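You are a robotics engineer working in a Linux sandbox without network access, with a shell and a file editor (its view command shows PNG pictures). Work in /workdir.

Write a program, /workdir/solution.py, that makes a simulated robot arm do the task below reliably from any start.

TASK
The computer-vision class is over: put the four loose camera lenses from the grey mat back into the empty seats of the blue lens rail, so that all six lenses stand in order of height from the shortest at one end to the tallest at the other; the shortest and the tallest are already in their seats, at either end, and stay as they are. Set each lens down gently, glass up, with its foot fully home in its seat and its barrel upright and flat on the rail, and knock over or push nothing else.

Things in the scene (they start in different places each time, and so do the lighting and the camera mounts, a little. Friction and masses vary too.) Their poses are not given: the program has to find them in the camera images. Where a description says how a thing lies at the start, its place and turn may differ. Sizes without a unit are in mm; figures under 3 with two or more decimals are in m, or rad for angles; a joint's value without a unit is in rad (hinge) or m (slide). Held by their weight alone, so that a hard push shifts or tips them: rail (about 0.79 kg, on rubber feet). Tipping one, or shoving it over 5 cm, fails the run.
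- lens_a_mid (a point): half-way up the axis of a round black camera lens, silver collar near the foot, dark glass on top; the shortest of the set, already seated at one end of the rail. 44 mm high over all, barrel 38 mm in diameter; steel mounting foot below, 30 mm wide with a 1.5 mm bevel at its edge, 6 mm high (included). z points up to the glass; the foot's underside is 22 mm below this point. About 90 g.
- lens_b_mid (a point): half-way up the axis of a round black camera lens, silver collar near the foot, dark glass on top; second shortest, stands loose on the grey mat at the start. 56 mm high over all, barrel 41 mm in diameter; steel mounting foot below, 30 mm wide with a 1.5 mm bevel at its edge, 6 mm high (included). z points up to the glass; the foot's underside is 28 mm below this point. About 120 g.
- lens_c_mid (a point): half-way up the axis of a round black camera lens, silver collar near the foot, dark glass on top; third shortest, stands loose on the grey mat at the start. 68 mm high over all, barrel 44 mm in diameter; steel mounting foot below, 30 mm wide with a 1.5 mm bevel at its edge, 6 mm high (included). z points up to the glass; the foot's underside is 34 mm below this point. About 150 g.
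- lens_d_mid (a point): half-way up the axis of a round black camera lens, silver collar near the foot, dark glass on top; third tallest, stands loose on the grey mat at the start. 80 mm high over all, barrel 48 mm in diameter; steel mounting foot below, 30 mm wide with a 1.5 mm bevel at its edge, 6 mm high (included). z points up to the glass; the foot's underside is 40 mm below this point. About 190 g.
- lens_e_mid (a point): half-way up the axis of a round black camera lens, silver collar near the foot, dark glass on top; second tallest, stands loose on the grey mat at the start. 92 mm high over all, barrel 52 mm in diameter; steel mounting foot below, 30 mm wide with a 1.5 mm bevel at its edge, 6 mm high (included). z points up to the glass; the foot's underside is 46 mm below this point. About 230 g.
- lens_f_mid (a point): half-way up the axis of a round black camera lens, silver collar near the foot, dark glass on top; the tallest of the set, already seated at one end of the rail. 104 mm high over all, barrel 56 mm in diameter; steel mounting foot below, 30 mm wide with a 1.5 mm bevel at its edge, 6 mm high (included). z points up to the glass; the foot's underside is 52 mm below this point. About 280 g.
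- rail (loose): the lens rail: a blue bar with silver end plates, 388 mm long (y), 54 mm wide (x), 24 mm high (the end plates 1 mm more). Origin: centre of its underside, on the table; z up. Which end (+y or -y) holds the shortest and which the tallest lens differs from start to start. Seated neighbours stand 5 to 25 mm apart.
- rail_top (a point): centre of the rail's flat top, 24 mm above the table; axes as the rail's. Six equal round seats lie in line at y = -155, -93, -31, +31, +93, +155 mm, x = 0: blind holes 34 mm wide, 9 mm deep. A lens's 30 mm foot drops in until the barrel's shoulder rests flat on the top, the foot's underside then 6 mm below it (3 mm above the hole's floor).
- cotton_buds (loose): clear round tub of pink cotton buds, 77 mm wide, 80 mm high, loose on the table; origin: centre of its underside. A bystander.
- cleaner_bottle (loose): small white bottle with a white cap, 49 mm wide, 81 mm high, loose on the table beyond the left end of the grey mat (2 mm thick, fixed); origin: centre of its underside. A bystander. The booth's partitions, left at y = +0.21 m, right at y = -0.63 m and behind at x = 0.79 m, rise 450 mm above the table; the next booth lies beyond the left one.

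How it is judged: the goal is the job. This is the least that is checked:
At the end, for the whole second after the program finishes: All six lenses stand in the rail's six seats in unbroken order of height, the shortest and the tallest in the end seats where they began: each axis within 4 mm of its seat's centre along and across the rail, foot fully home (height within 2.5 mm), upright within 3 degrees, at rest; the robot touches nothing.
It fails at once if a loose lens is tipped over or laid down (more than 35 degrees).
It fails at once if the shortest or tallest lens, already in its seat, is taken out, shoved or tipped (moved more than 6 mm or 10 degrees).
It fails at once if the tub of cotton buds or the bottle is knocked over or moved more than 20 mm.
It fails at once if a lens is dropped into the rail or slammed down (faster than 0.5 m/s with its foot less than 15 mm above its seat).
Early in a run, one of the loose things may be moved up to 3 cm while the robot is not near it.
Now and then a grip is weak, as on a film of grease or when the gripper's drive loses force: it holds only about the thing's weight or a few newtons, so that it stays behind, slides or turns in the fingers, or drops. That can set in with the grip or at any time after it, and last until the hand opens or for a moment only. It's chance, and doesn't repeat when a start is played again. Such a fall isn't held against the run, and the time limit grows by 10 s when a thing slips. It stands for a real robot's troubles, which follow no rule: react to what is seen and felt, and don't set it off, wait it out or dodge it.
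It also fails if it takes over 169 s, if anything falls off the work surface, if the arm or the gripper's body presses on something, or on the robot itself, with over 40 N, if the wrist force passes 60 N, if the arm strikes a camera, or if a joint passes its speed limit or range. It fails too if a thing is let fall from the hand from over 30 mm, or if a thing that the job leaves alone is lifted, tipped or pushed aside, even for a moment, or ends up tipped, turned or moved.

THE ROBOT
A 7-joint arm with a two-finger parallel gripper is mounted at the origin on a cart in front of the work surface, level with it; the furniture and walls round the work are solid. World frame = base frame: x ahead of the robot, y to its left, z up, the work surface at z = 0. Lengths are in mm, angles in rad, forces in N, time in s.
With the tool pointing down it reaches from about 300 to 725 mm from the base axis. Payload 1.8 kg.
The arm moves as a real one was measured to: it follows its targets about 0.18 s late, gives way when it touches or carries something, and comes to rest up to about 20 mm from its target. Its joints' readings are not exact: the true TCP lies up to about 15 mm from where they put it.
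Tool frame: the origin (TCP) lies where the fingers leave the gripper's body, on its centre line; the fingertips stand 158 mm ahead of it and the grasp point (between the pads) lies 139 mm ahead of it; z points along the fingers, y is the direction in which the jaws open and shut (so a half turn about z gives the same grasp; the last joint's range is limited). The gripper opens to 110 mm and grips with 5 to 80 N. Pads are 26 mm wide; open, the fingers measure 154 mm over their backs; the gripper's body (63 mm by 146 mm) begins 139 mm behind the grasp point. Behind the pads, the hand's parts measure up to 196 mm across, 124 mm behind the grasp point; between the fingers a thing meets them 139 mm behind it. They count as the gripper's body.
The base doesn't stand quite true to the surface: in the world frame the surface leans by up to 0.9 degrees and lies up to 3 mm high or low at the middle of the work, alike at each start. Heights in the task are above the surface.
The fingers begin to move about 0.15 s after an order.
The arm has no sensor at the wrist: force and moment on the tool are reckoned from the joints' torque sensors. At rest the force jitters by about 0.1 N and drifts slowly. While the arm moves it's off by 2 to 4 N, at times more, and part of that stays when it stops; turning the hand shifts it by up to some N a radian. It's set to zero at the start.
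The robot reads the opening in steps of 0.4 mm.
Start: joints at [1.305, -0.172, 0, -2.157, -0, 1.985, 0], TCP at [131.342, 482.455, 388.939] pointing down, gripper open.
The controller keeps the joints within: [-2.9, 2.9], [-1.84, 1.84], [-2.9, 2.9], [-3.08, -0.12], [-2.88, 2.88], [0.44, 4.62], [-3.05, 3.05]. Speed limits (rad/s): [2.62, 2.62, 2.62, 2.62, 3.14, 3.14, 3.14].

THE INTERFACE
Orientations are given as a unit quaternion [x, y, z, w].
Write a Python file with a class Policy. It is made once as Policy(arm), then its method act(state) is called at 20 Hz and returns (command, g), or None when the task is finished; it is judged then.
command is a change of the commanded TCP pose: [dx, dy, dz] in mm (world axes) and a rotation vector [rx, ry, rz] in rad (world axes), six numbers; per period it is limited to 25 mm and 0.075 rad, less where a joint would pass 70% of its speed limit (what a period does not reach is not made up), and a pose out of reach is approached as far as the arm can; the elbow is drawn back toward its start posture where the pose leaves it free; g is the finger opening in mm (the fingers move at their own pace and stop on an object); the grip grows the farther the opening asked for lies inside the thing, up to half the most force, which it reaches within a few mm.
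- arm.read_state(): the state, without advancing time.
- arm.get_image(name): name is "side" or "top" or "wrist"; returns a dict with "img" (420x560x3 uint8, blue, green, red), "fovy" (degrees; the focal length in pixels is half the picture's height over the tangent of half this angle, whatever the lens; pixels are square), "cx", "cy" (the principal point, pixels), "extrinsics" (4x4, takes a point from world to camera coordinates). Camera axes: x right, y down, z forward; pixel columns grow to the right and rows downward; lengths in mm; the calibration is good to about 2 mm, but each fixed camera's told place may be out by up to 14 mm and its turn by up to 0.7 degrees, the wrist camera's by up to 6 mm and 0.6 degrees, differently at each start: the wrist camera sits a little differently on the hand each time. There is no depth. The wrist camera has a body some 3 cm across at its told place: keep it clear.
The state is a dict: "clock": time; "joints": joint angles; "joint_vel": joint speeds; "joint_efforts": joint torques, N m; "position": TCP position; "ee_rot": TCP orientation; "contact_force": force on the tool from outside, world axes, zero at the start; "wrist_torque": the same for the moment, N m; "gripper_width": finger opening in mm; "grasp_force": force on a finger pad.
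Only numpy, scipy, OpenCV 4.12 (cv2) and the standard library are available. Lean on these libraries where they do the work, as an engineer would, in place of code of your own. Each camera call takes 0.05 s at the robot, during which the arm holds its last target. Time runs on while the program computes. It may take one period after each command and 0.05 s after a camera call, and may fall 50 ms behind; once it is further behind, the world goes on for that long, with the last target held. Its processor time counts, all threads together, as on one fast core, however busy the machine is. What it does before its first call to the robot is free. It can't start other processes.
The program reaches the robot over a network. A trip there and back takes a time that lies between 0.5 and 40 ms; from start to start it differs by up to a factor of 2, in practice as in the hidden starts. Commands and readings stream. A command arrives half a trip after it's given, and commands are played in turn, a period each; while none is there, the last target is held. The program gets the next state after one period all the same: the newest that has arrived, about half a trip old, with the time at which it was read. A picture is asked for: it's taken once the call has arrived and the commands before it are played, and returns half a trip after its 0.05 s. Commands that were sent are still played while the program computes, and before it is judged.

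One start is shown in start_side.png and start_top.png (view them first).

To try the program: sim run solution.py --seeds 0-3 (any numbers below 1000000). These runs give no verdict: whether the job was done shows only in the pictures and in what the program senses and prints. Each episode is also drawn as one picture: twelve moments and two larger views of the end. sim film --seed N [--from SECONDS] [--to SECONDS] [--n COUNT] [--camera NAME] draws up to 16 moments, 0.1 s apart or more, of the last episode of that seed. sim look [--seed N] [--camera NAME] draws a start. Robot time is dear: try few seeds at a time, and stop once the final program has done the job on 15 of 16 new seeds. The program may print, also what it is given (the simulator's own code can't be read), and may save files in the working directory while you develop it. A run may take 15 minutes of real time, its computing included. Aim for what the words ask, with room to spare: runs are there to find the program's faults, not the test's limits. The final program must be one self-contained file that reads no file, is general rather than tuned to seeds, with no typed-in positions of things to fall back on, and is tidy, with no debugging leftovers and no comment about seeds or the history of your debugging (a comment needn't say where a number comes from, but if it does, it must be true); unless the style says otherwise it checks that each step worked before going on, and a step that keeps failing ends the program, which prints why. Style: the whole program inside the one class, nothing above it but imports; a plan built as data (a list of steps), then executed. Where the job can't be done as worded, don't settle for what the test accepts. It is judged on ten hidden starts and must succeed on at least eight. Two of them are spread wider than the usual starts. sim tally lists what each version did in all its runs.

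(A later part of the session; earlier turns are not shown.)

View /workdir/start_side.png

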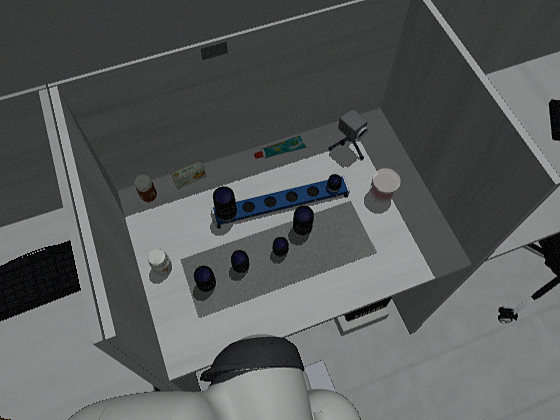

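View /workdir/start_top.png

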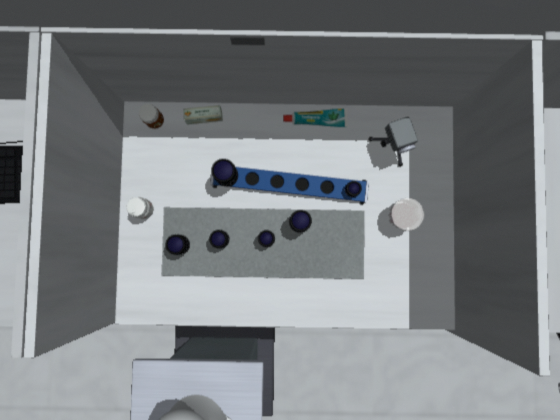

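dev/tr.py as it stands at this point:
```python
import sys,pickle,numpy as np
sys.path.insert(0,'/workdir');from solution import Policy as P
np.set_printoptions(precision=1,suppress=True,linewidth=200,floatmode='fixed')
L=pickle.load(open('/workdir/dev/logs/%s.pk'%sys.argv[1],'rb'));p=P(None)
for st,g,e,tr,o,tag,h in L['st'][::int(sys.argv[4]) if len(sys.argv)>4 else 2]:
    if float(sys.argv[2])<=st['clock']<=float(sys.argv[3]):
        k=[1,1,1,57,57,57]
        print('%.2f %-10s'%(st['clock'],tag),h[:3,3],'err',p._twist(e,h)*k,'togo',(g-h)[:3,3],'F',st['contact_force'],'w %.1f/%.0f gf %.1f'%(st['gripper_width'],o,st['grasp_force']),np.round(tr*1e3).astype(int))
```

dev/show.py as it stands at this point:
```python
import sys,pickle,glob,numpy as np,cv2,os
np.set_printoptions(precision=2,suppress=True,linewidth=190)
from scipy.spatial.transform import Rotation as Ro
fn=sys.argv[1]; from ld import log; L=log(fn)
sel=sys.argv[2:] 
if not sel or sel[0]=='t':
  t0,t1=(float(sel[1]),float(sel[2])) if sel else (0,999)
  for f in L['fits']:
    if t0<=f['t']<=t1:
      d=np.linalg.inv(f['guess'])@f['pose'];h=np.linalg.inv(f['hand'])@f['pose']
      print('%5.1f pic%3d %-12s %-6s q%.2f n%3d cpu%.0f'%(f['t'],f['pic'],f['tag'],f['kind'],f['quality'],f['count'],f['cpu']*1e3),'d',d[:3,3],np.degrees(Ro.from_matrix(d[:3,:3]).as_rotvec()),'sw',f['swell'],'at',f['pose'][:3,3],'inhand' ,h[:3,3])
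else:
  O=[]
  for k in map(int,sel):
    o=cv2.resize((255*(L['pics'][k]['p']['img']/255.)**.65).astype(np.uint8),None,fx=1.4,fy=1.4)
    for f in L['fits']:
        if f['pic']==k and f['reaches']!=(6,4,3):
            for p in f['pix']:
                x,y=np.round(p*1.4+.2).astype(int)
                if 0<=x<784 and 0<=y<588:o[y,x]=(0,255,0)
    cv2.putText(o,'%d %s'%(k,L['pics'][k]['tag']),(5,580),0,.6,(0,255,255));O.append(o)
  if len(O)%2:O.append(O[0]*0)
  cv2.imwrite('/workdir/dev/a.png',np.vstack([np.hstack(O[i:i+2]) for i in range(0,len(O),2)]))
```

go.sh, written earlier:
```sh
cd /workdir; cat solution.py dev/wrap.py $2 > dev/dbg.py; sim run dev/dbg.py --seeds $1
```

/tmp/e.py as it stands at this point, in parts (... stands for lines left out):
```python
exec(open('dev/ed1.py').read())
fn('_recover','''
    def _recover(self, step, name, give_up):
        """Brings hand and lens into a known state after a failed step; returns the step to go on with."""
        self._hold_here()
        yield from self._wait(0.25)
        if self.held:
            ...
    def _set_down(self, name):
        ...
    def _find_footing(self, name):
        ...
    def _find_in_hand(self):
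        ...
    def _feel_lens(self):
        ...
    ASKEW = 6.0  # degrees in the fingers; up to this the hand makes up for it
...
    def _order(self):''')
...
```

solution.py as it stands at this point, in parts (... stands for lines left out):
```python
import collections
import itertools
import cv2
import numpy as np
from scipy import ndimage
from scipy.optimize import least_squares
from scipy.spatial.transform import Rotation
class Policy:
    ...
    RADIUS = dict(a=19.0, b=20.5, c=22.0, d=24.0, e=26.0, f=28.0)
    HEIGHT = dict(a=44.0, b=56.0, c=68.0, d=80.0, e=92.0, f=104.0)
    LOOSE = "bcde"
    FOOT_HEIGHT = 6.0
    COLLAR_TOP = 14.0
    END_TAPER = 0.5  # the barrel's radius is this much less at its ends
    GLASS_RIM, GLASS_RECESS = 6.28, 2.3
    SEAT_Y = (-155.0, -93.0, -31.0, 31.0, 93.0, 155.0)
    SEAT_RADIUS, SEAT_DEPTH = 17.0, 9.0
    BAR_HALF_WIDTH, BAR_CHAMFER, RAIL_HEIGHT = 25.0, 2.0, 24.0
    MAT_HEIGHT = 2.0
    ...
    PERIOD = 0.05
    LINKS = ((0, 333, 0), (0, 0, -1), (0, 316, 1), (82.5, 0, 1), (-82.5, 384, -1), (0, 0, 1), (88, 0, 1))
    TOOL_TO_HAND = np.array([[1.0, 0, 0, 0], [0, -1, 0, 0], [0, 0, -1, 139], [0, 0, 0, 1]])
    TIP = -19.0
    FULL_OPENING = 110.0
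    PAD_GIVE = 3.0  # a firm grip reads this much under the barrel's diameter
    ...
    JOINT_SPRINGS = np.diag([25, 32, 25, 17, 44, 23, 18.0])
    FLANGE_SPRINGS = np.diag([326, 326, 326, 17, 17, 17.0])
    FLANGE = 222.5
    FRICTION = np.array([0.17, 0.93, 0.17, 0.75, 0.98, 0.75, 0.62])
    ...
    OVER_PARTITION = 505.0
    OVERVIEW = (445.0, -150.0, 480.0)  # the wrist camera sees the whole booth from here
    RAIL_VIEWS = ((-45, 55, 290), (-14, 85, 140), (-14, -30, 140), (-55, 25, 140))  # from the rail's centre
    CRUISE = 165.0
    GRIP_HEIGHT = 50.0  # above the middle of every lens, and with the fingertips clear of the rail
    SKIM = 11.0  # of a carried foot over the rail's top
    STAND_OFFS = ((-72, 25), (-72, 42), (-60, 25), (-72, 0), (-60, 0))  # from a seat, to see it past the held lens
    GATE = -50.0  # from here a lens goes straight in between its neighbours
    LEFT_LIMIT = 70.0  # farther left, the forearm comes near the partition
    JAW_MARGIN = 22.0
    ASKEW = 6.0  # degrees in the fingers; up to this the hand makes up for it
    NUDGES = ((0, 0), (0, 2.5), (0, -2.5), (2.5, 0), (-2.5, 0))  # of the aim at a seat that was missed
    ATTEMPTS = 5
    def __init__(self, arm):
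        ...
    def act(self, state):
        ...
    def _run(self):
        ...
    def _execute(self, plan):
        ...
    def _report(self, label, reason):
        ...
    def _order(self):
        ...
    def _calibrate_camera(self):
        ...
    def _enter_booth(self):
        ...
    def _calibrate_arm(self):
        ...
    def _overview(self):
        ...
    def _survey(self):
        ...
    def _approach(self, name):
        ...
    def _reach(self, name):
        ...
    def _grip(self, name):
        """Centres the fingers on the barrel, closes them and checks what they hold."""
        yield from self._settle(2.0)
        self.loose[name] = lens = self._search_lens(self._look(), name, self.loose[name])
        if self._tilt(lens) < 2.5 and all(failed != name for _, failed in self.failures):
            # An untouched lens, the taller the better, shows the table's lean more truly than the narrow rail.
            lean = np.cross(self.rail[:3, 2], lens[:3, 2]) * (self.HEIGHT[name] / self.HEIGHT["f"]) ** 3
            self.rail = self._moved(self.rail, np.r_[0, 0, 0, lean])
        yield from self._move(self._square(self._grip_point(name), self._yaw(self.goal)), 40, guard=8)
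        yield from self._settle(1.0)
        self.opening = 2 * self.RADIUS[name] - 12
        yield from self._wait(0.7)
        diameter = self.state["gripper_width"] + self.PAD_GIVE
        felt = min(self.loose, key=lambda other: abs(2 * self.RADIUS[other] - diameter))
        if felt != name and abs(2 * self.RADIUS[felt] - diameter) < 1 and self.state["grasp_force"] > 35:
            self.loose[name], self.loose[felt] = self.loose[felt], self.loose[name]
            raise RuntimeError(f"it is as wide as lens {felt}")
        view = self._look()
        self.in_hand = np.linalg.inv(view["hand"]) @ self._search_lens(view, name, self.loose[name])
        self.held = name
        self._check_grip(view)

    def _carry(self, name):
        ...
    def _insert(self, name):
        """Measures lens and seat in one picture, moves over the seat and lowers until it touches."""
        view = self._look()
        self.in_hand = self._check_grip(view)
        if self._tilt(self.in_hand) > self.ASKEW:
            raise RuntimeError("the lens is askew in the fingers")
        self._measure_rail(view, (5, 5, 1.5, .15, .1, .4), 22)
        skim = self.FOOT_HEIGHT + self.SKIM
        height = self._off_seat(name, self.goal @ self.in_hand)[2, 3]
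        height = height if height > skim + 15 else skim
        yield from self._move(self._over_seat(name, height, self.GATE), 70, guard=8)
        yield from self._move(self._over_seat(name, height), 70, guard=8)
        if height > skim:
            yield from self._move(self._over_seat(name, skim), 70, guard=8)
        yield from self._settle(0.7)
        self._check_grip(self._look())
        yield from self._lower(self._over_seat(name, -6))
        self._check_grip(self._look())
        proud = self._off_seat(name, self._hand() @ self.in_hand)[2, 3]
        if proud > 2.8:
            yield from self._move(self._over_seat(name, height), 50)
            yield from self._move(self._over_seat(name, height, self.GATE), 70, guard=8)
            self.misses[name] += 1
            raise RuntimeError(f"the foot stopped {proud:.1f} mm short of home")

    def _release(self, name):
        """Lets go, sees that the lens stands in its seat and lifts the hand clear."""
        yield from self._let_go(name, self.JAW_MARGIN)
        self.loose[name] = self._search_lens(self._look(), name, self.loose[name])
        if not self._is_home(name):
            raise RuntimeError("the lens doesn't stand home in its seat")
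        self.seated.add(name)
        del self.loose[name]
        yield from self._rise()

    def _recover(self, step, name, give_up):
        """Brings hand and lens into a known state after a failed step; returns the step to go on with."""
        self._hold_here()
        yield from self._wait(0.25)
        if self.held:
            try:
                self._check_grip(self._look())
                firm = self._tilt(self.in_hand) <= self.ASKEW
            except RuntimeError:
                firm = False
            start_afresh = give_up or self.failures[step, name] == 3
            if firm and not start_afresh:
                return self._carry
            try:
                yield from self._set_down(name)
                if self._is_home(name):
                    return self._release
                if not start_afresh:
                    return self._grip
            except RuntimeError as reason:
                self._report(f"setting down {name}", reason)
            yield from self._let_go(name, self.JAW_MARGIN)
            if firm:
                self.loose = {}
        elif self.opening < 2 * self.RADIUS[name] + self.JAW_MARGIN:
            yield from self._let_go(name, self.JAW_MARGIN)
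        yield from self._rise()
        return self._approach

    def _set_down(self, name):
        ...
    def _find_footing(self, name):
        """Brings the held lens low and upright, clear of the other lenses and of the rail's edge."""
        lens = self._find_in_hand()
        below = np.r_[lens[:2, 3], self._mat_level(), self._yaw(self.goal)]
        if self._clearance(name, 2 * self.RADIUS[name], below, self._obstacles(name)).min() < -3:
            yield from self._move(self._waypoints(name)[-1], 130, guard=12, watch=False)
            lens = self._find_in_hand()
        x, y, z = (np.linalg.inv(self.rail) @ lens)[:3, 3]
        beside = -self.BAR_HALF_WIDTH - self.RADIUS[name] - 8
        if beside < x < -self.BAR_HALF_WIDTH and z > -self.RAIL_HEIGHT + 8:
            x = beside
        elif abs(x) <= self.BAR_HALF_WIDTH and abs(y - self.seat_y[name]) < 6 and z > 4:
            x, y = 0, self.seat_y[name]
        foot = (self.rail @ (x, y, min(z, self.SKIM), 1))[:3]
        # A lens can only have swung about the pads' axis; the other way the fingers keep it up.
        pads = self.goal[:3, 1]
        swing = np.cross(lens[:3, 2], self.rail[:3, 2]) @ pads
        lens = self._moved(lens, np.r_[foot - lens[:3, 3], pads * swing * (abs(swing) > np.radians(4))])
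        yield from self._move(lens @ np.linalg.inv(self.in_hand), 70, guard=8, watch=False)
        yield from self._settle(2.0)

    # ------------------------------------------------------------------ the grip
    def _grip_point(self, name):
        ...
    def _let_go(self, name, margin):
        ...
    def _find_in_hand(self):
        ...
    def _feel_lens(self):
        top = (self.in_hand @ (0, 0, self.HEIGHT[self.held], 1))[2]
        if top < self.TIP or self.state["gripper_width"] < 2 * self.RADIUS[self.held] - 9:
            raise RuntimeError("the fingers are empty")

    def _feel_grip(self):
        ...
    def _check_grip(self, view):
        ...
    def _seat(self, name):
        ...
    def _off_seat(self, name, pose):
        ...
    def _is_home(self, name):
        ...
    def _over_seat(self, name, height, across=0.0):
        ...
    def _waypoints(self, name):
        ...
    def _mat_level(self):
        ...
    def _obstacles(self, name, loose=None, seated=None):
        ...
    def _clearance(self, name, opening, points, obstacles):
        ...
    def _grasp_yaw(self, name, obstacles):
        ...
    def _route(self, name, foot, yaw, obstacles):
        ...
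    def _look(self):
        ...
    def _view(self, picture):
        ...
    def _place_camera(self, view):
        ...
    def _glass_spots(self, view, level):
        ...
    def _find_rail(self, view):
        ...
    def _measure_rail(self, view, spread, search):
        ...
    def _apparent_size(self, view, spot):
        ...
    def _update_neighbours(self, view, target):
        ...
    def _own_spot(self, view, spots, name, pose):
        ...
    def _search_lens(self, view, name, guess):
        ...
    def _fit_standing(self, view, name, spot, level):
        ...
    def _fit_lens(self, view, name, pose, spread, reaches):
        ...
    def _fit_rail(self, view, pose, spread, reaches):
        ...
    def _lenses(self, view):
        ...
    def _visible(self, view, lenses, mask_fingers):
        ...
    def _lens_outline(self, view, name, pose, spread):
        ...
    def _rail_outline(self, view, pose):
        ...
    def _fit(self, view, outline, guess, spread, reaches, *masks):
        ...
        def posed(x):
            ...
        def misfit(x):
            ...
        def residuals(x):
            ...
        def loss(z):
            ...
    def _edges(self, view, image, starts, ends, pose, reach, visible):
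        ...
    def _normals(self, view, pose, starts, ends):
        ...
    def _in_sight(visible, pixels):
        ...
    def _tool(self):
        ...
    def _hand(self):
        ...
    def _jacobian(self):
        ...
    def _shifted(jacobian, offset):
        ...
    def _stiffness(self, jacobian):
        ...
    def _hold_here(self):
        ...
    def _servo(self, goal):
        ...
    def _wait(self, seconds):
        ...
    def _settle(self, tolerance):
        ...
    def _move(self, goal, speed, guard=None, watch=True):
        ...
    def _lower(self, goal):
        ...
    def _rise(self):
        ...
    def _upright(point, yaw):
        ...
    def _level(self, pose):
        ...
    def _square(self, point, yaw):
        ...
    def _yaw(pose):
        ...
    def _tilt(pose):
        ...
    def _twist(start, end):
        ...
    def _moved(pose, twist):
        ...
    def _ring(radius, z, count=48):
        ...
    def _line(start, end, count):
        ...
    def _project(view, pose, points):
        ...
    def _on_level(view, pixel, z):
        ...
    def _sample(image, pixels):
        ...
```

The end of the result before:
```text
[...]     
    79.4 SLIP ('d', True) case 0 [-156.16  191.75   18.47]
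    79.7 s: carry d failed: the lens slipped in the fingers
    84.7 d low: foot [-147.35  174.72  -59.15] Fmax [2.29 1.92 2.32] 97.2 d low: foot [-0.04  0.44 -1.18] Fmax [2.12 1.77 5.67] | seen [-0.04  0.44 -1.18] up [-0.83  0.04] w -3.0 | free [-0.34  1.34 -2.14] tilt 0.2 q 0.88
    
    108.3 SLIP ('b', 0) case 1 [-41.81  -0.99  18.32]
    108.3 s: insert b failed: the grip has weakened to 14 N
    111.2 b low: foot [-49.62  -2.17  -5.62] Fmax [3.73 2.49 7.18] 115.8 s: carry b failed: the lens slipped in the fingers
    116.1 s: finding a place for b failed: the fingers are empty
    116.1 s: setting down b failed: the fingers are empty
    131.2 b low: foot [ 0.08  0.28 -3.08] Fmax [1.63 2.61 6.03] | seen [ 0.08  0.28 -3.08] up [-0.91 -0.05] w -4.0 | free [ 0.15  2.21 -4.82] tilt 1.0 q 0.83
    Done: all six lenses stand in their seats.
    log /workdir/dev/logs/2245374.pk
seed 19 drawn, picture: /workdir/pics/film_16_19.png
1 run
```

```bash
cd /workdir && sim tally | tail -2; python3 dev/tr.py 2245374 108 119 4 | cut -c1-175; python3 - <<'E'
import pickle,numpy as np
L=pickle.load(open('/workdir/dev/logs/2245374.pk','rb'))
F=np.array([x[0]['contact_force'] for x in L['st']]);t=np.array([x[0]['clock'] for x in L['st']])
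n=np.linalg.norm(F,axis=1)
for i in np.argsort(-n)[:8]: print(t[i],F[i],L['st'][i][5])
E
sim film --seed 19 --from 108 --to 119 --n 16 --camera wrist
```

```text
version 9, dev/dbg.py: 1 runs, on seeds 19; peak wrist force 20 N, highest fall 13 mm, largest shift of a thing to be left alone 0 mm
The program as it stands hasn't run.
108.05 insert b   [ 542.5 -313.4   85.2] err [-1.1 -0.2 -0.1  0.0  0.0 -0.0] togo [ 9.7 -1.3  0.2] F [-0.2 -0.6 -2.1] w 37.4/29 gf 32.9 [  3  -8  -5   2  17  -9 -11]
108.32 insert b   [ 551.2 -315.6   86.6] err [0.0 0.0 0.0 0.0 0.0 0.0] togo [0.0 0.0 0.0] F [ 0.3 -0.4 -3.5] w 37.4/29 gf 14.0 [  3  -7  -5   3  17  -8 -10]
108.52 insert b   [ 556.1 -315.3   84.9] err [ 4.9  0.2 -1.7  0.0  0.1  0.0] togo [-4.9 -0.2  1.7] F [ 0.9 -0.1 -2.7] w 38.3/29 gf 14.0 [  1 -11  -6  -1  16  -5 -12]
108.84 find_footing b [ 551.4 -318.6   88.7] err [ 0.7 -3.0  2.2 -0.0 -0.1 -0.1] togo [-9.3  3.9 -3.3] F [-1.0 -0.9 -2.0] w 38.7/29 gf 14.0 [  3 -11  -6  -3  16  -3 -11]
109.04 find_footing b [ 546.8 -316.3   85.5] err [ 2.4 -1.4 -0.2  0.0 -0.0 -0.1] togo [-10.4   2.2  -0.8] F [ 1.5  0.7 -1.5] w 38.7/29 gf 14.0 [  2 -14  -6  -7  15  -2 -12]
109.24 find_footing b [ 538.7 -315.5   84.5] err [ 0.3 -1.3 -0.5  0.0 -0.0 -0.1] togo [-2.3  1.5  0.2] F [-1.6 -1.5 -2.5] w 38.7/29 gf 14.0 [  3 -14  -6  -6  15  -2 -11]
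109.44 find_footing b [ 538.2 -315.7   86.9] err [ 1.4 -1.6  2.2 -0.1 -0.2 -0.1] togo [-1.9  1.6 -2.3] F [-0.3 -0.9 -1.3] w 38.7/29 gf 14.0 [  4 -14  -5  -9  14  -1 -11]
109.64 find_footing b/low [ 535.7 -314.9   84.2] err [-0.8 -0.8 -0.4 -0.1  0.1  0.1] togo [ 0.7  0.9 -0.2] F [-2.4 -1.3 -1.8] w 38.7/29 gf 14.0 [  4 -14  -5  -8  16  -1 -11]
109.84 find_footing b/low [ 536.5 -314.1   84.2] err [ 0.1 -0.0 -0.0 -0.1  0.0  0.1] togo [-0.0  0.0 -2.5] F [-2.0 -1.4 -2.2] w 38.7/29 gf 14.0 [  3 -14  -5  -8  17  -1 -10]
110.04 find_footing b/low [ 536.5 -313.9   83.5] err [ 0.1  0.1  1.2 -0.1 -0.0  0.2] togo [-0.1 -0.1 -4.2] F [-1.5 -1.5 -1.8] w 38.7/29 gf 14.0 [  3 -12  -5  -8  18   0 -10]
110.24 find_footing b/low [ 536.0 -313.5   80.8] err [-0.5  0.5  0.8 -0.1  0.0  0.1] togo [ 0.5 -0.5 -4.0] F [-0.8 -1.0 -0.6] w 38.7/29 gf 14.0 [  2 -10  -5  -6  19  -1 -10]
110.44 find_footing b/low [ 536.2 -313.8   77.9] err [-0.3  0.2  0.3 -0.1  0.0  0.0] togo [ 0.3 -0.2 -3.5] F [-0.7  0.4 -1.0] w 38.7/29 gf 14.0 [  2 -10  -5  -5  19  -1 -10]
110.64 find_footing b/low [ 536.8 -314.3   76.7] err [ 0.3 -0.3  1.5 -0.1 -0.1 -0.0] togo [-0.3  0.3 -4.7] F [-0.9  1.1  0.0] w 38.7/29 gf 14.0 [  2  -8  -5  -5  19  -1 -10]
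110.84 find_footing b/low [ 537.4 -314.4   75.8] err [ 0.8 -0.4  3.0 -0.1 -0.2  0.0] togo [-0.8  0.4 -6.2] F [-1.5  0.8  0.4] w 38.7/29 gf 14.0 [  2  -6  -5  -6  20   0 -10]
111.04 find_footing b/low [ 538.7 -314.8   74.7] err [0.0 0.0 0.0 0.0 0.0 0.0] togo [0.0 0.0 0.0] F [ 0.5 -0.2  4.8] w 38.7/29 gf 14.0 [  2  -8  -5  -5  19  -1 -10]
111.24 find_footing b/low [ 540.0 -315.2   75.2] err [ 1.2 -0.4  0.4 -0.1 -0.2  0.0] togo [-1.2  0.4 -0.4] F [-0.2  0.2  2.6] w 41.2/50 gf 1.6 [  2  -9  -5  -5  19  -4 -10]
111.44 find_footing b/low [ 539.9 -315.2   75.5] err [ 1.1 -0.4  0.7 -0.1 -0.2  0.0] togo [-1.1  0.4 -0.7] F [-0.2 -0.5  0.3] w 48.4/50 gf 0.6 [  2  -8  -5  -5  19  -5 -10]
111.64 grip b     [ 539.4 -315.1   75.4] err [ 0.7 -0.3  0.6 -0.1 -0.1  0.0] togo [-0.7  0.3 -0.6] F [-0.2 -0.8  0.4] w 49.9/50 gf 0.6 [  2  -8  -5  -5  19  -5 -10]
111.97 grip b     [ 539.3 -315.1   75.3] err [ 0.6 -0.2  0.6 -0.0 -0.1  0.0] togo [-0.4  0.2 -1.2] F [-0.3 -0.9  0.5] w 49.9/50 gf 0.7 [  2  -7  -5  -5  19  -6 -10]
112.17 grip b     [ 539.3 -315.0   75.3] err [ 0.4 -0.2  1.1 -0.0 -0.1  0.0] togo [ 1.2  0.1 -5.3] F [-0.3 -1.1  0.5] w 49.9/50 gf 0.7 [  2  -6  -5  -5  19  -6 -10]
112.37 grip b     [ 540.4 -315.1   74.1] err [ 0.3 -0.2  3.1 -0.0 -0.2  0.0] togo [  2.6  -0.1 -11.1] F [ 0.5 -1.7  2.5] w 49.9/50 gf 1.6 [ 2 -3 -5 -5 18 -4 -9]
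112.57 grip b     [ 543.2 -315.6   68.6] err [ 0.9 -0.4  3.6 -0.2 -0.2  0.1] togo [  2.6   0.1 -12.9] F [ 1.0 -1.7 -0.1] w 49.9/50 gf 0.4 [ 2  0 -5 -5 19 -4 -9]
112.77 grip b     [ 543.9 -315.6   55.3] err [-0.9 -0.2 -2.9 -0.0  0.1 -0.0] togo [ 3.7 -0.1 -4.6] F [-0.4 -1.8  7.0] w 49.9/50 gf 4.1 [  2  -3  -5  -4  20  -4 -10]
112.97 grip b     [ 546.3 -316.7   56.2] err [-0.6 -1.1  3.6 -0.1  0.0 -0.1] togo [ 1.8  1.0 -6.8] F [-1.4 -1.8  4.5] w 49.9/50 gf 2.5 [  2   1  -4  -5  20   0 -10]
113.17 grip b     [ 547.4 -316.2   55.2] err [-0.4 -0.5  5.0 -0.1  0.0 -0.1] togo [ 0.7  0.5 -5.8] F [-3.0 -1.3  8.7] w 49.9/50 gf 3.8 [  2   5  -4  -6  21   4 -11]
113.37 grip b     [ 547.3 -316.4   55.1] err [-0.7 -0.8  5.5 -0.1  0.0 -0.1] togo [ 0.7  0.8 -5.7] F [-3.1 -1.1  9.5] w 49.9/50 gf 3.9 [  2   9  -3  -6  22   8 -12]
113.57 grip b     [ 547.5 -316.3   54.8] err [-0.6 -0.6  5.4 -0.1  0.0 -0.1] togo [ 0.6  0.6 -5.4] F [-3.3 -0.8 10.4] w 49.9/50 gf 4.3 [  1  13  -2  -7  23  12 -13]
113.77 grip b     [ 547.6 -316.3   54.6] err [-0.4 -0.6  5.1 -0.1  0.0 -0.1] togo [ 0.5  0.6 -5.2] F [-3.4 -1.0 11.9] w 49.9/50 gf 4.8 [  1  17  -2  -7  23  16 -14]
113.97 grip b     [ 547.7 -316.3   54.3] err [-0.4 -0.6  4.9 -0.1 -0.0 -0.1] togo [ 0.4  0.6 -4.9] F [-3.7 -0.6 12.7] w 49.9/50 gf 5.2 [  1  21  -1  -7  24  19 -14]
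114.17 grip b     [ 547.8 -316.3   54.1] err [-0.3 -0.6  4.7 -0.1 -0.0 -0.1] togo [ 0.3  0.6 -4.7] F [-4.1 -0.6 14.1] w 49.9/50 gf 5.7 [  1  25  -1  -7  25  23 -15]
114.37 grip b     [ 547.9 -316.3   53.9] err [-0.2 -0.6  4.4 -0.1 -0.0 -0.1] togo [ 0.2  0.6 -4.4] F [-4.3 -0.3 14.9] w 49.9/50 gf 6.2 [  1  29   0  -8  25  27 -16]
114.57 grip b     [ 547.9 -316.3   53.6] err [-0.1 -0.6  4.2 -0.1 -0.0 -0.1] togo [ 0.1  0.6 -4.2] F [-4.3  0.1 16.0] w 49.9/29 gf 6.7 [  0  32   0  -8  26  30 -16]
114.77 grip b     [ 548.6 -316.4   53.6] err [ 0.5 -0.8  4.2 -0.1 -0.1 -0.0] togo [-0.5  0.8 -4.2] F [-3.7  0.9 17.1] w 39.7/29 gf 34.5 [  0  36   0  -8  26  32 -17]
114.97 grip b     [ 548.6 -316.4   53.5] err [ 0.6 -0.7  4.1 -0.1 -0.1 -0.0] togo [-0.6  0.7 -4.1] F [-3.4  0.6 17.9] w 39.3/29 gf 34.8 [  0  39   0  -9  26  34 -17]
115.17 carry b    [ 548.7 -316.4   53.4] err [ 0.6 -0.7  4.0 -0.1 -0.1 -0.0] togo [-0.6  0.7 -3.8] F [-3.5  0.6 18.8] w 39.3/29 gf 35.2 [  0  42   1  -9  27  35 -17]
115.82 carry b    [ 548.7 -316.4   53.3] err [0.0 0.0 0.0 0.0 0.0 0.0] togo [0.0 0.0 0.0] F [-3.8  0.4 19.2] w 39.7/29 gf 35.4 [  0  44   1  -9  27  37 -18]
116.08 carry b    [ 548.8 -316.4   53.5] err [ 0.1 -0.1  0.2 -0.0 -0.0 -0.0] togo [-0.1  0.1 -0.2] F [-4.1  0.6 17.5] w 39.3/29 gf 34.8 [  0  44   1  -9  27  37 -18]
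116.34 find_footing b [ 548.8 -316.4   53.5] err [-0.0  0.0 -0.0 -0.0  0.0  0.0] togo [ 0.0 -0.0  0.0] F [-4.1  0.6 17.5] w 39.3/63 gf 34.8 [  0  44   1  -9  27  37 -18]
116.54 find_footing b [ 545.1 -313.9   45.6] err [-3.6  2.5 -7.9  0.4  0.7  0.0] togo [ 3.6 -2.5  7.9] F [ 1.7 -0.2 -1.8] w 62.0/63 gf 0.0 [  0  42   1  -7  27  36 -17]
116.74 find_footing b [ 547.0 -314.1   37.3] err [ -1.7   2.4 -16.2   0.3   0.5   0.1] togo [ 1.7 -2.4 21.3] F [ 2.3 -1.4  0.3] w 63.1/63 gf 0.4 [  0  38   0  -8  27  33 -17]
116.94 find_footing b [ 547.6 -314.4   38.0] err [ -1.2   2.0 -19.7   0.3   0.5   0.1] togo [ 1.2 -2.0 41.7] F [ 0.9 -1.3 -1.2] w 63.1/63 gf 0.1 [ -1  35   0  -7  27  29 -17]
117.14 find_footing b [ 548.7 -314.8   52.5] err [ -0.1   1.7 -21.8   0.4   0.6   0.1] togo [ 0.1 -1.7 58.0] F [ 0.3 -0.1 -2.5] w 63.1/63 gf 0.0 [ -1  32  -1 -10  26  27 -17]
117.34 find_footing b [ 549.4 -314.7   85.5] err [  0.6   1.7 -15.9   0.4   0.5   0.1] togo [-0.6 -1.7 55.9] F [ 0.8 -1.1 -1.6] w 63.1/63 gf 0.0 [ -1  29  -1 -12  26  24 -17]
117.54 find_footing b [ 548.2 -313.8  117.5] err [ -0.6   2.7 -13.6   0.5   0.5   0.2] togo [ 0.6 -2.7 44.9] F [-0.4 -2.1 -1.0] w 63.1/63 gf 0.0 [ -1  26  -2 -11  25  21 -16]
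117.74 approach b [ 548.9 -314.3  142.8] err [  0.1   2.2 -11.5   0.5   0.4   0.2] togo [ 0.6 -1.4 24.7] F [-0.6 -1.8 -0.8] w 63.1/110 gf 0.0 [ -1  22  -3 -12  23  18 -14]
117.94 approach b [ 549.3 -314.5  152.9] err [ -0.5   0.9 -11.4   0.4   0.3   0.2] togo [13.1 11.9 14.7] F [ 1.6 -1.0 -1.5] w 67.7/110 gf 0.0 [  0  20  -3 -11  21  15 -12]
118.14 approach b [ 554.9 -306.4  155.0] err [ -4.1  -0.4 -11.7   0.6   0.5  -0.0] togo [13.5 10.0 12.5] F [-1.8 -3.1 -2.1] w 108.9/110 gf 0.0 [  2  16  -3  -8  19  12 -10]
118.34 approach b [ 569.4 -291.8  158.0] err [ 3.3  7.0 -9.4  0.4  0.2  0.6] togo [-0.9 -4.7  9.5] F [-0.4  0.4 -0.1] w 110.0/110 gf 0.0 [ -1  12  -6  -9  18   9 -11]
118.54 approach b [ 564.5 -298.2  157.9] err [-3.4 -1.2 -9.6  0.3  0.4  0.2] togo [3.9 1.7 9.6] F [ 0.7 -2.1 -2.5] w 110.0/110 gf 0.0 [ 2  8 -5 -5 17  5 -7]
118.74 approach b [ 567.9 -296.5  161.6] err [-0.4  0.1 -5.9  0.3  0.2  0.1] togo [0.5 0.0 5.9] F [ 1.2 -0.8 -1.5] w 110.0/110 gf 0.0 [ 2  4 -6 -5 16  3 -6]
118.94 approach b [ 568.4 -295.7  162.0] err [ 0.0  0.8 -5.5  0.2  0.2  0.1] togo [ 0.0 -0.7  5.5] F [ 0.4 -0.4 -2.0] w 110.0/110 gf 0.0 [ 2  0 -6 -5 15  1 -5]
115.6667 [-3.71833716  0.43387246 19.25812936] carry b
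115.8167 [-3.79761409  0.38860219 19.23268508] carry b
115.7667 [-3.75653717  0.38575419 19.23075391] carry b
115.7167 [-3.75786425  0.44494638 19.20720889] carry b
115.925 [-3.76593377  0.38466811 19.16876523] carry b
115.975 [-3.84546725  0.33937084 19.03020524] carry b
115.1667 [-3.53518206  0.61907458 18.80739803] carry b
115.1167 [-3.62631961  0.58182185 18.59892414] grip b
picture: /workdir/pics/part_1_19.png
```

View /workdir/pics/part_1_19.png

```bash
cd /workdir && python3 dev/show.py 2245374 t 108 135 | cut -c1-200 | awk '{k=$2; if(k!=p){c=0;p=k} if(c++<3)print}' | head -90
```

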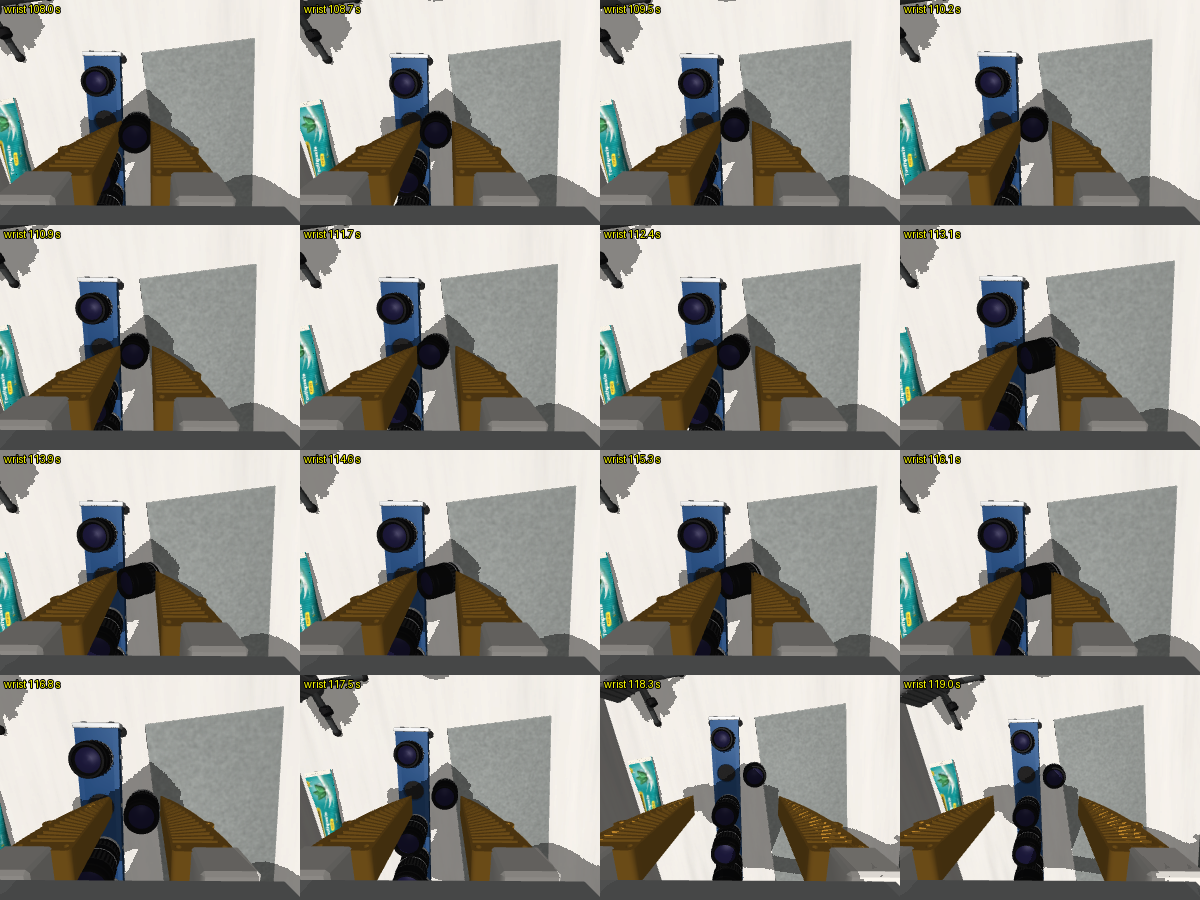

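```text
108.2 pic175 insert b     barrel q0.99 n 89 cpu16 d [ 0.39 -0.17 -0.07] [-0.03 -0.44 -0.  ] sw [-0.14 -0.  ] at [ 545.77 -314.21   35.3 ] inhand [ -0.44   1.02 -50.79]
108.6 pic177 find_footing b glass  q0.99 n 72 cpu16 d [ -5.79   0.56 -11.91] [ 0.01  0.   -0.  ] sw [-0.] at [ 552.34 -315.45   22.31] inhand [ -0.72   0.75 -62.6 ]
108.6 pic177 find_footing b barrel q0.95 n 93 cpu20 d [-0.22  1.6  -0.26] [ 1.68  0.14 -0.  ] sw [-0.62  0.  ] at [ 553.96 -315.45   22.07] inhand [ -0.94   2.36 -62.83]
111.6 pic178 find_footing b/low glass  q0.82 n 72 cpu20 d [ -4.82   4.07 -13.45] [-0.01 -0.   -0.  ] sw [-0.] at [ 549.65 -315.41   -1.59] inhand [ -1.24   9.9  -76.98]
111.6 pic178 find_footing b/low barrel q0.81 n121 cpu36 d [-0.68 -4.94  0.15] [-5.08  0.72 -0.  ] sw [ 0.08 -0.01] at [ 544.86 -314.06   -1.51] inhand [ -1.91   4.97 -76.89]
111.9 pic179 grip b       glass  q0.74 n 72 cpu20 d [0.34 2.7  2.04] [-0. -0. -0.] sw [-0.] at [ 549.4  -315.96    0.42] inhand [ -0.6    9.85 -74.95]
111.9 pic179 grip b       barrel q0.79 n121 cpu44 d [-0.84 -5.   -0.78] [-5.07  0.69 -0.  ] sw [-0.04 -0.01] at [ 544.57 -314.44   -0.44] inhand [ -1.45   4.86 -75.78]
115.2 pic180 grip b       glass  q0.39 n 72 cpu40 d [-29.16   8.42 -71.46] [-0. -0. -0.] sw [-0.01] at [ 569.95 -290.84  -71.82] inhand [ -28.11   15.21 -125.53]
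115.2 pic180 grip b       barrel q0.47 n 89 cpu28 d [ 3.91 -0.82  5.34] [-0.68 -1.83  0.  ] sw [ 0.78 -0.01] at [ 568.51 -294.6   -66.51] inhand [ -24.19   14.4  -120.19]
115.2 pic180 grip b       barrel q0.33 n 97 cpu32 d [  5.86 -12.17   7.06] [-19.23  -5.31   0.  ] sw [ 0.48 -0.01] at [ 565.59 -296.16  -66.2 ] inhand [ -22.24   11.74 -119.83]
115.8 pic181 carry b      barrel q0.44 n103 cpu32 d [-0.6   0.89 -1.08] [-0.34 -0.57 -0.  ] sw [ 0.33 -0.03] at [ 569.25 -296.1   -74.66] inhand [ -22.78   15.18 -128.29]
116.1 pic182 carry b      barrel q0.43 n107 cpu24 d [-0.19 -0.02 -0.95] [ 0.09 -0.76  0.  ] sw [ 0.28 -0.02] at [ 568.42 -296.44  -74.29] inhand [ -22.39   14.28 -128.09]
119.0 pic183 approach b   rim    q1.00 n 48 cpu20 d [ 0.58 -0.21  1.62] [ 0.1  -0.02 -0.26] sw [ 0.01 -0.01 -0.32] at [ 605.18 -227.71   26.15] inhand [ -73.21   25.18 -135.97]
119.0 pic183 approach b   glass  q0.99 n 72 cpu16 d [11.67  3.58 73.21] [-0.  0. -0.] sw [0.01] at [ 540.35 -311.32   -0.73] inhand [  20.33  -24.24 -162.86]
119.0 pic183 approach b   barrel q0.99 n148 cpu24 d [ 0.23  0.1  -0.55] [ 0.06 -0.09 -0.  ] sw [-0.91  0.01] at [ 540.42 -311.55   -1.28] inhand [  20.55  -24.13 -163.41]
120.1 pic184 approach b   rim    q1.00 n 63 cpu20 d [-0.13 -0.05  0.51] [ 0.12 -0.02 -0.04] sw [ 0.   -0.31 -0.32] at [ 604.52 -227.45   25.04] inhand [ -84.49   63.69 -139.67]
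120.1 pic184 approach b   glass  q0.94 n 72 cpu8 d [-1.68  1.05 -2.01] [0. 0. 0.] sw [-0.] at [ 540.22 -310.53   -3.27] inhand [  -1.11   -0.15 -168.1 ]
120.1 pic184 approach b   barrel q0.99 n148 cpu16 d [ 1.09  0.17 -0.34] [ 0.17 -0.88  0.  ] sw [-0.61  0.01] at [ 540.4  -311.62   -3.61] inhand [  -0.01    0.02 -168.44]
121.8 pic185 grip b       glass  q0.97 n 72 cpu20 d [-0.58  0.55  0.91] [-0.  0. -0.] sw [0.] at [ 539.95 -310.57   -2.71] inhand [ -0.49   0.88 -51.21]
121.8 pic185 grip b       barrel q0.99 n121 cpu24 d [1.16 0.17 0.73] [ 0.24 -0.94 -0.  ] sw [-0.21 -0.  ] at [ 540.1  -311.73   -1.98] inhand [  0.67   1.04 -50.49]
122.8 pic186 grip b       glass  q0.99 n 72 cpu8 d [-1.6   0.76 -1.35] [ 0. -0. -0.] sw [-0.] at [ 540.73 -310.44   -3.33] inhand [ -1.18   0.14 -52.42]
122.8 pic186 grip b       barrel q0.98 n 90 cpu16 d [0.97 0.39 0.64] [ 0.48 -0.78 -0.  ] sw [-0.14 -0.  ] at [ 541.1  -311.41   -2.69] inhand [ -0.21   0.53 -51.79]
122.8 pic186 grip b       barrel q0.97 n 90 cpu8 d [0.35 0.09 0.08] [ 0.12 -0.37 -0.  ] sw [-0.4 -0. ] at [ 541.19 -311.75   -2.6 ] inhand [  0.14   0.62 -51.71]
123.1 pic187 carry b      barrel q0.98 n 89 cpu16 d [ 0.34 -0.04  0.6 ] [ 0.01 -0.24 -0.  ] sw [-0.2 -0. ] at [ 541.07 -311.75   -2.04] inhand [  0.12   0.49 -51.19]
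123.4 pic188 carry b      barrel q0.98 n 90 cpu12 d [0.1  0.17 0.44] [ 0.23 -0.07  0.  ] sw [-0.33 -0.  ] at [ 540.48 -311.01   -0.18] inhand [ -0.11   0.69 -51.35]
123.6 pic189 carry b      barrel q0.97 n 89 cpu16 d [ 0.35 -0.08  0.73] [-0.02 -0.01 -0.  ] sw [-0.3 -0. ] at [ 541.87 -312.02   15.93] inhand [  0.13   0.45 -51.06]
123.9 pic190 carry b      barrel q0.94 n 89 cpu20 d [ 0.45 -0.04  1.03] [ 0.08 -0.12 -0.  ] sw [-0.33  0.  ] at [ 540.48 -311.14   27.52] inhand [  0.23   0.48 -50.76]
124.3 pic191 carry b      barrel q0.96 n 89 cpu20 d [-0.04  0.03  0.26] [-0.02  0.19 -0.  ] sw [-0.22 -0.  ] at [ 540.96 -310.65   34.4 ] inhand [ -0.25   0.56 -51.54]
124.6 pic192 carry b      barrel q0.97 n 90 cpu24 d [0.18 0.17 0.65] [ 0.21  0.05 -0.  ] sw [-0.34 -0.  ] at [ 532.02 -298.79   32.37] inhand [ -0.03   0.69 -51.14]
125.5 pic193 insert b     barrel q0.98 n 90 cpu20 d [-0.11  0.24 -0.11] [ 0.31 -0.01  0.  ] sw [-0.2 -0. ] at [ 523.57 -285.15   34.74] inhand [ -0.32   0.77 -51.9 ]
125.5 pic193 insert b     rim    q0.84 n 62 cpu24 d [-2.21 -0.12  0.87] [ 0.   -0.01  0.01] sw [ 0.01  0.39 -0.08] at [ 604.42 -227.51   25.4 ] inhand [-68.57  72.69 -62.57]
125.8 pic194 insert b     barrel q0.97 n 89 cpu20 d [0.26 0.08 0.73] [0.17 0.03 0.  ] sw [-0.31 -0.  ] at [ 523.96 -285.58   36.14] inhand [ -0.06   0.84 -51.17]
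126.0 pic195 insert b     barrel q0.99 n 90 cpu16 d [0.34 0.17 0.69] [ 0.18 -0.06  0.  ] sw [-0.46  0.  ] at [ 527.23 -288.97   38.04] inhand [  0.01   0.93 -51.2 ]
126.3 pic196 insert b     barrel q0.96 n 89 cpu20 d [0.4  0.11 0.86] [0.13 0.09 0.  ] sw [-0.55  0.  ] at [ 533.73 -302.5    37.28] inhand [  0.07   0.87 -51.04]
126.7 pic197 insert b     barrel q0.99 n 89 cpu20 d [ 0.62 -0.3   1.36] [-0.19  0.02 -0.  ] sw [-0.31  0.  ] at [ 541.72 -312.28   37.01] inhand [  0.29   0.46 -50.53]
127.0 pic198 insert b     barrel q0.98 n 89 cpu20 d [ 0.31 -0.18  0.4 ] [-0.08 -0.13  0.  ] sw [-0.32 -0.  ] at [ 545.27 -313.62   36.69] inhand [ -0.01   0.59 -51.5 ]
127.2 pic199 insert b     barrel q0.88 n 90 cpu20 d [-0.09 -0.29  0.08] [-0.41  0.32  0.  ] sw [-0.33 -0.  ] at [ 557.11 -314.72   36.49] inhand [ -0.41   0.48 -51.83]
127.5 pic200 insert b     barrel q0.92 n 90 cpu16 d [-0.78 -0.13 -0.45] [-0.21  0.67 -0.  ] sw [-0.57  0.  ] at [ 570.58 -316.18   35.63] inhand [ -1.09   0.64 -52.36]
127.8 pic201 insert b     barrel q0.88 n 90 cpu8 d [-0.94 -0.14 -0.59] [-0.2   0.77 -0.  ] sw [-0.68  0.  ] at [ 583.55 -317.84   35.59] inhand [ -1.25   0.63 -52.51]
128.6 pic202 insert b     barrel q0.92 n 91 cpu20 d [-0.72  0.09 -0.22] [ 0.1   0.74 -0.  ] sw [-0.62  0.  ] at [ 591.69 -319.36   36.83] inhand [ -1.04   0.86 -52.12]
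131.2 pic203 insert b/low barrel q0.98 n 89 cpu12 d [-0.83  0.2  -0.2 ] [ 0.08  0.83 -0.  ] sw [-0.55  0.  ] at [ 591.97 -318.52   15.84] inhand [ -1.14   0.97 -52.1 ]
131.8 pic204 release b    glass  q0.96 n 72 cpu20 d [-2.26  1.18 -1.52] [ 0. -0. -0.] sw [-0.] at [ 591.26 -318.16   14.53] inhand [ -1.34   0.2  -53.41]
131.8 pic204 release b    barrel q0.83 n121 cpu24 d [-0.85  0.65 -0.25] [0.66 0.78 0.  ] sw [ 0.29 -0.01] at [ 592.03 -317.41   14.3 ] inhand [ -2.19   0.85 -53.66]
```

```bash
cd /workdir && cat > /tmp/e.py <<'E'
exec(open('dev/ed1.py').read())
rep('''        yield from self._move(lens @ np.linalg.inv(self.in_hand), 70, guard=8, watch=False)
        yield from self._settle(2.0)
''','''        yield from self._move(lens @ np.linalg.inv(self.in_hand), 70, guard=8, watch=False)
        yield from self._settle(2.0)
        self._find_in_hand()
''')
rep('''        top = (self.in_hand @ (0, 0, self.HEIGHT[self.held], 1))[2]
        if top < self.TIP or self.state["gripper_width"] < 2 * self.RADIUS[self.held] - 9:
            raise RuntimeError("the fingers are empty")
''','''        if not self._between_fingers(self.held, self.in_hand, 0) or \\
                self.state["gripper_width"] < 2 * self.RADIUS[self.held] - 9:
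            raise RuntimeError("the fingers are empty")

    def _between_fingers(self, name, in_hand, depth):
        """Whether a lens with this pose in the hand reaches this far in between the fingers."""
        x, y, z, _ = in_hand @ (0, 0, self.HEIGHT[name], 1)
        return abs(x) < 30 and abs(y) < 15 and z > self.TIP + depth
''')
rep('''        if not self._between_fingers(self.held, self.in_hand, 0) or \\
                self.state["gripper_width"] < 2 * self.RADIUS[self.held] - 9:
''','''        shut = self.state["gripper_width"] < 2 * self.RADIUS[self.held] - 9
        if shut or not self._between_fingers(self.held, self.in_hand, 0):
''')
rep('''                if not start_afresh:
                    return self._grip
''','''                if not start_afresh and self._between_fingers(name, np.linalg.inv(self._hand()) @ self.loose[name], 10):
                    return self._grip
''')
rep('''        yield from self._move(self._square(self._grip_point(name), self._yaw(self.goal)), 40, guard=8)
        yield from self._settle(1.0)
''','''        trim = self.trim
        yield from self._move(self._square(self._grip_point(name), self._yaw(self.goal)), 40, guard=8)
        yield from self._settle(1.0)
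        if self._hand()[2, 3] > self.goal[2, 3] + 3.5:
            self.trim = trim
            raise RuntimeError("the fingers rest on something")
''')
rep('''        self.held = name
        self._check_grip(view)
''','''        if not self._between_fingers(name, self.in_hand, 10):
            raise RuntimeError("the lens isn't between the fingers")
        self.held = name
        self._check_grip(view)
''')
rep("self._lower(self._over_seat(name, -6))","self._lower(self._over_seat(name, -9))")
rep('''        yield from self._let_go(name, self.JAW_MARGIN)
        self.loose[name] = self._search_lens(self._look(), name, self.loose[name])
        if not self._is_home(name):
            raise RuntimeError("the lens doesn't stand home in its seat")
''','''        touched = self._off_seat(name, self._hand() @ self.in_hand)[2, 3] if self.held else 0
        yield from self._let_go(name, self.JAW_MARGIN)
        self.loose[name] = self._search_lens(self._look(), name, self.loose[name])
        if not self._is_home(name):
            raise RuntimeError("the lens doesn't stand home in its seat")
        self.rail[2, 3] += touched  # touch tells the rail's height better than the pictures do
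''')
open('solution.py','w').write(s)
E
python3 /tmp/e.py; bash dev/go.sh 19 dev/slip.py;  bash dev/go.sh 22 dev/slip.py; sim tally | tail -2
```

```text
seed 19: ran (162.63 s, 6.26 s of it while the program computed)
  peaks (forces smoothed over 0.04 s; joint_speed as a share of its limit): {'wrist_N': 9.64, 'joint_speed': 0.37}
  printed:
    order ['e', 'c', 'd', 'b'] rail [ 605.77 -227.08   23.35] dq [ 0.   -2.09 -3.22 -0.21 16.32 -8.18 -8.7 ] sizes [-3.68 -2.8  -1.67 -0.14  1.12  3.09]
    
    27.8 SLIP ('e', 1) case 3 [-14.45  -0.6   17.83]
    28.6 s: insert e failed: the lens slipped in the fingers
    31.9 e low: foot [  0.07   0.72 -23.58] Fmax [1.46 1.46 1.24] | seen [  0.07   0.71 -23.58] up [-0.45  0.28] w 8.9 | free [-0.03  0.61 -1.31] tilt 0.5 q 0.93
    
    40.4 SLIP ('c', True) case 0 [-176.74  179.96   19.61]
    40.8 s: carry c failed: the lens slipped in the fingers
    45.7 c low: foot [-159.89  159.38  -55.27] Fmax [1.13 2.1  2.03] 57.2 c low: foot [-0.02  0.35 -0.74] Fmax [3.74 2.4  7.31] | seen [-0.02  0.35 -0.74] up [-0.62  0.16] w -2.4 | free [-0.64  1.21 -0.55] tilt 0.2 q 0.88
    
    70.5 SLIP ('d', 1) case 1 [-45.29   2.88  17.71]
    71.0 s: insert d failed: the lens slipped in the fingers
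    74.6 d low: foot [-20.03   0.67 -21.97] Fmax [1.58 3.49 1.95] 83.8 d low: foot [ 0.08  0.21 -1.16] Fmax [2.96 2.9  7.33] | seen [ 0.08  0.21 -1.16] up [-0.83  0.03] w -2.6 | free [ 0.06  1.23 -0.97] tilt 0.3 q 0.89
    
    95.0 SLIP ('b', True) case 2 [-28.65   0.16  17.26]
    95.4 s: insert b failed: the lens slipped in the fingers
    97.3 b low: foot [-3.57 -0.   -3.24] Fmax [ 1.44  1.13 10.09] 109.3 b low: foot [ 0.41  0.69 -0.55] Fmax [2.01 1.7  7.28] | seen [ 0.41  0.69 -0.55] up [-0.9   0.06] w -0.9 | free [ 13.97   0.23 -14.62] tilt 13.3 q 0.34
    109.8 s: release b failed: the lens doesn't stand home in its seat
    124.6 b low: foot [ 0.2   0.43 -0.25] Fmax [2.43 1.94 6.87] | seen [ 0.2   0.43 -0.25] up [-0.92  0.06] w -1.7 | free [ 10.09  12.03 -29.23] tilt 11.9 q 0.49
    125.1 s: release b failed: the lens doesn't stand home in its seat
    132.5 s: carry b failed: the lens slipped in the fingers
    135.3 b low: foot [ 5.2   1.24 -1.42] Fmax [1.22 1.33 5.55] 141.8 s: insert b failed: the lens is askew in the fingers
    147.5 b low: foot [-72.8   25.53 -16.75] Fmax [1.97 1.37 2.76] 159.3 b low: foot [-0.14 -0.13 -2.62] Fmax [2.34 1.7  6.39] | seen [-0.14 -0.13 -2.62] up [-0.93  0.07] w -2.8 | free [-0.87  1.78 -1.81] tilt 0.8 q 0.88
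    Done: all six lenses stand in their seats.
    log /workdir/dev/logs/2251476.pk
seed 19 drawn, picture: /workdir/pics/film_17_19.png
1 run
seed 22: ran (147.85 s, 2.96 s of it while the program computed)
  peaks (forces smoothed over 0.04 s; joint_speed as a share of its limit): {'wrist_N': 21.9, 'joint_speed': 0.48}
  printed:
    order ['e', 'd', 'c', 'b'] rail [645.25 -98.08  20.88] dq [-0.03 -1.59 -3.71 -4.33 15.26 -5.95 -7.42] sizes [-4.07 -2.85 -1.76 -0.43  0.96  2.95]
    
    27.0 SLIP ('e', True) case 2 [-28.28  -0.67  17.1 ]
    27.4 s: insert e failed: the lens slipped in the fingers
    30.8 e low: foot [ -8.71   0.18 -19.89] Fmax [2.22 2.58 6.21] 33.6 s: grip e failed: the grip has weakened to 4 N
    35.7 e low: foot [-5.14 -0.58 -2.51] Fmax [2.23 0.99 1.18] 44.8 e low: foot [ 0.07  0.03 -1.12] Fmax [4.36 1.53 7.43] | seen [ 0.07  0.03 -1.12] up [-0.02  0.07] w -2.5 | free [-0.21  0.1  -0.29] tilt 0.3 q 0.98
    
    57.5 SLIP ('d', 0) case 3 [-14.91  -0.14  17.46]
    57.5 s: insert d failed: the grip has weakened to 14 N
    60.9 d low: foot [-10.     0.55 -17.63] Fmax [2.04 1.37 2.63] 70.4 d low: foot [ 0.04 -0.29 -0.  ] Fmax [3.92 1.99 8.75] | seen [ 0.04 -0.29 -0.  ] up [-0.13  0.14] w -2.6 | free [-0.75 -0.19  0.08] tilt 0.1 q 0.94
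    
    80.0 SLIP ('c', True) case 0 [-202.63 -193.72   16.65]
    80.6 s: carry c failed: the lens slipped in the fingers
    85.7 c low: foot [-185.26 -168.05  -58.24] Fmax [2.65 1.51 1.39] 98.3 c low: foot [-0.08 -0.08 -0.35] Fmax [2.47 1.52 7.49] | seen [-0.08 -0.08 -0.35] up [-0.13  0.07] w -3.2 | free [-0.65  0.31  0.08] tilt 0.4 q 0.93
    
    110.9 SLIP ('b', 0) case 1 [-45.34   1.43  17.75]
    111.0 s: insert b failed: the grip has weakened to 14 N
    112.3 s: finding a place for b failed: the lens isn't where it was
    115.2 b low: foot [-52.16   2.75 -25.75] Fmax [1.5  2.78 6.5 ] 115.7 s: setting down b failed: the lens isn't where it was
    117.8 s: approach b failed: the lens isn't where it was
    125.3 s: approach b failed: the lens isn't where it was
    129.4 s: approach b failed: a loose lens doesn't show the outline of a standing one
    136.4 s: approach b failed: the lens's outline can't be made out
    145.6 s: approach b failed: the lens isn't where it was
    Stopped: approach b keeps failing: the lens isn't where it was
    log /workdir/dev/logs/2255582.pk
seed 22 drawn, picture: /workdir/pics/film_18_22.png
1 run
version 10, dev/dbg.py: 2 runs, on seeds 19,22; peak wrist force 22 N, highest fall 1 mm, largest shift of a thing to be left alone 3 mm
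The program as it stands hasn't run.
```

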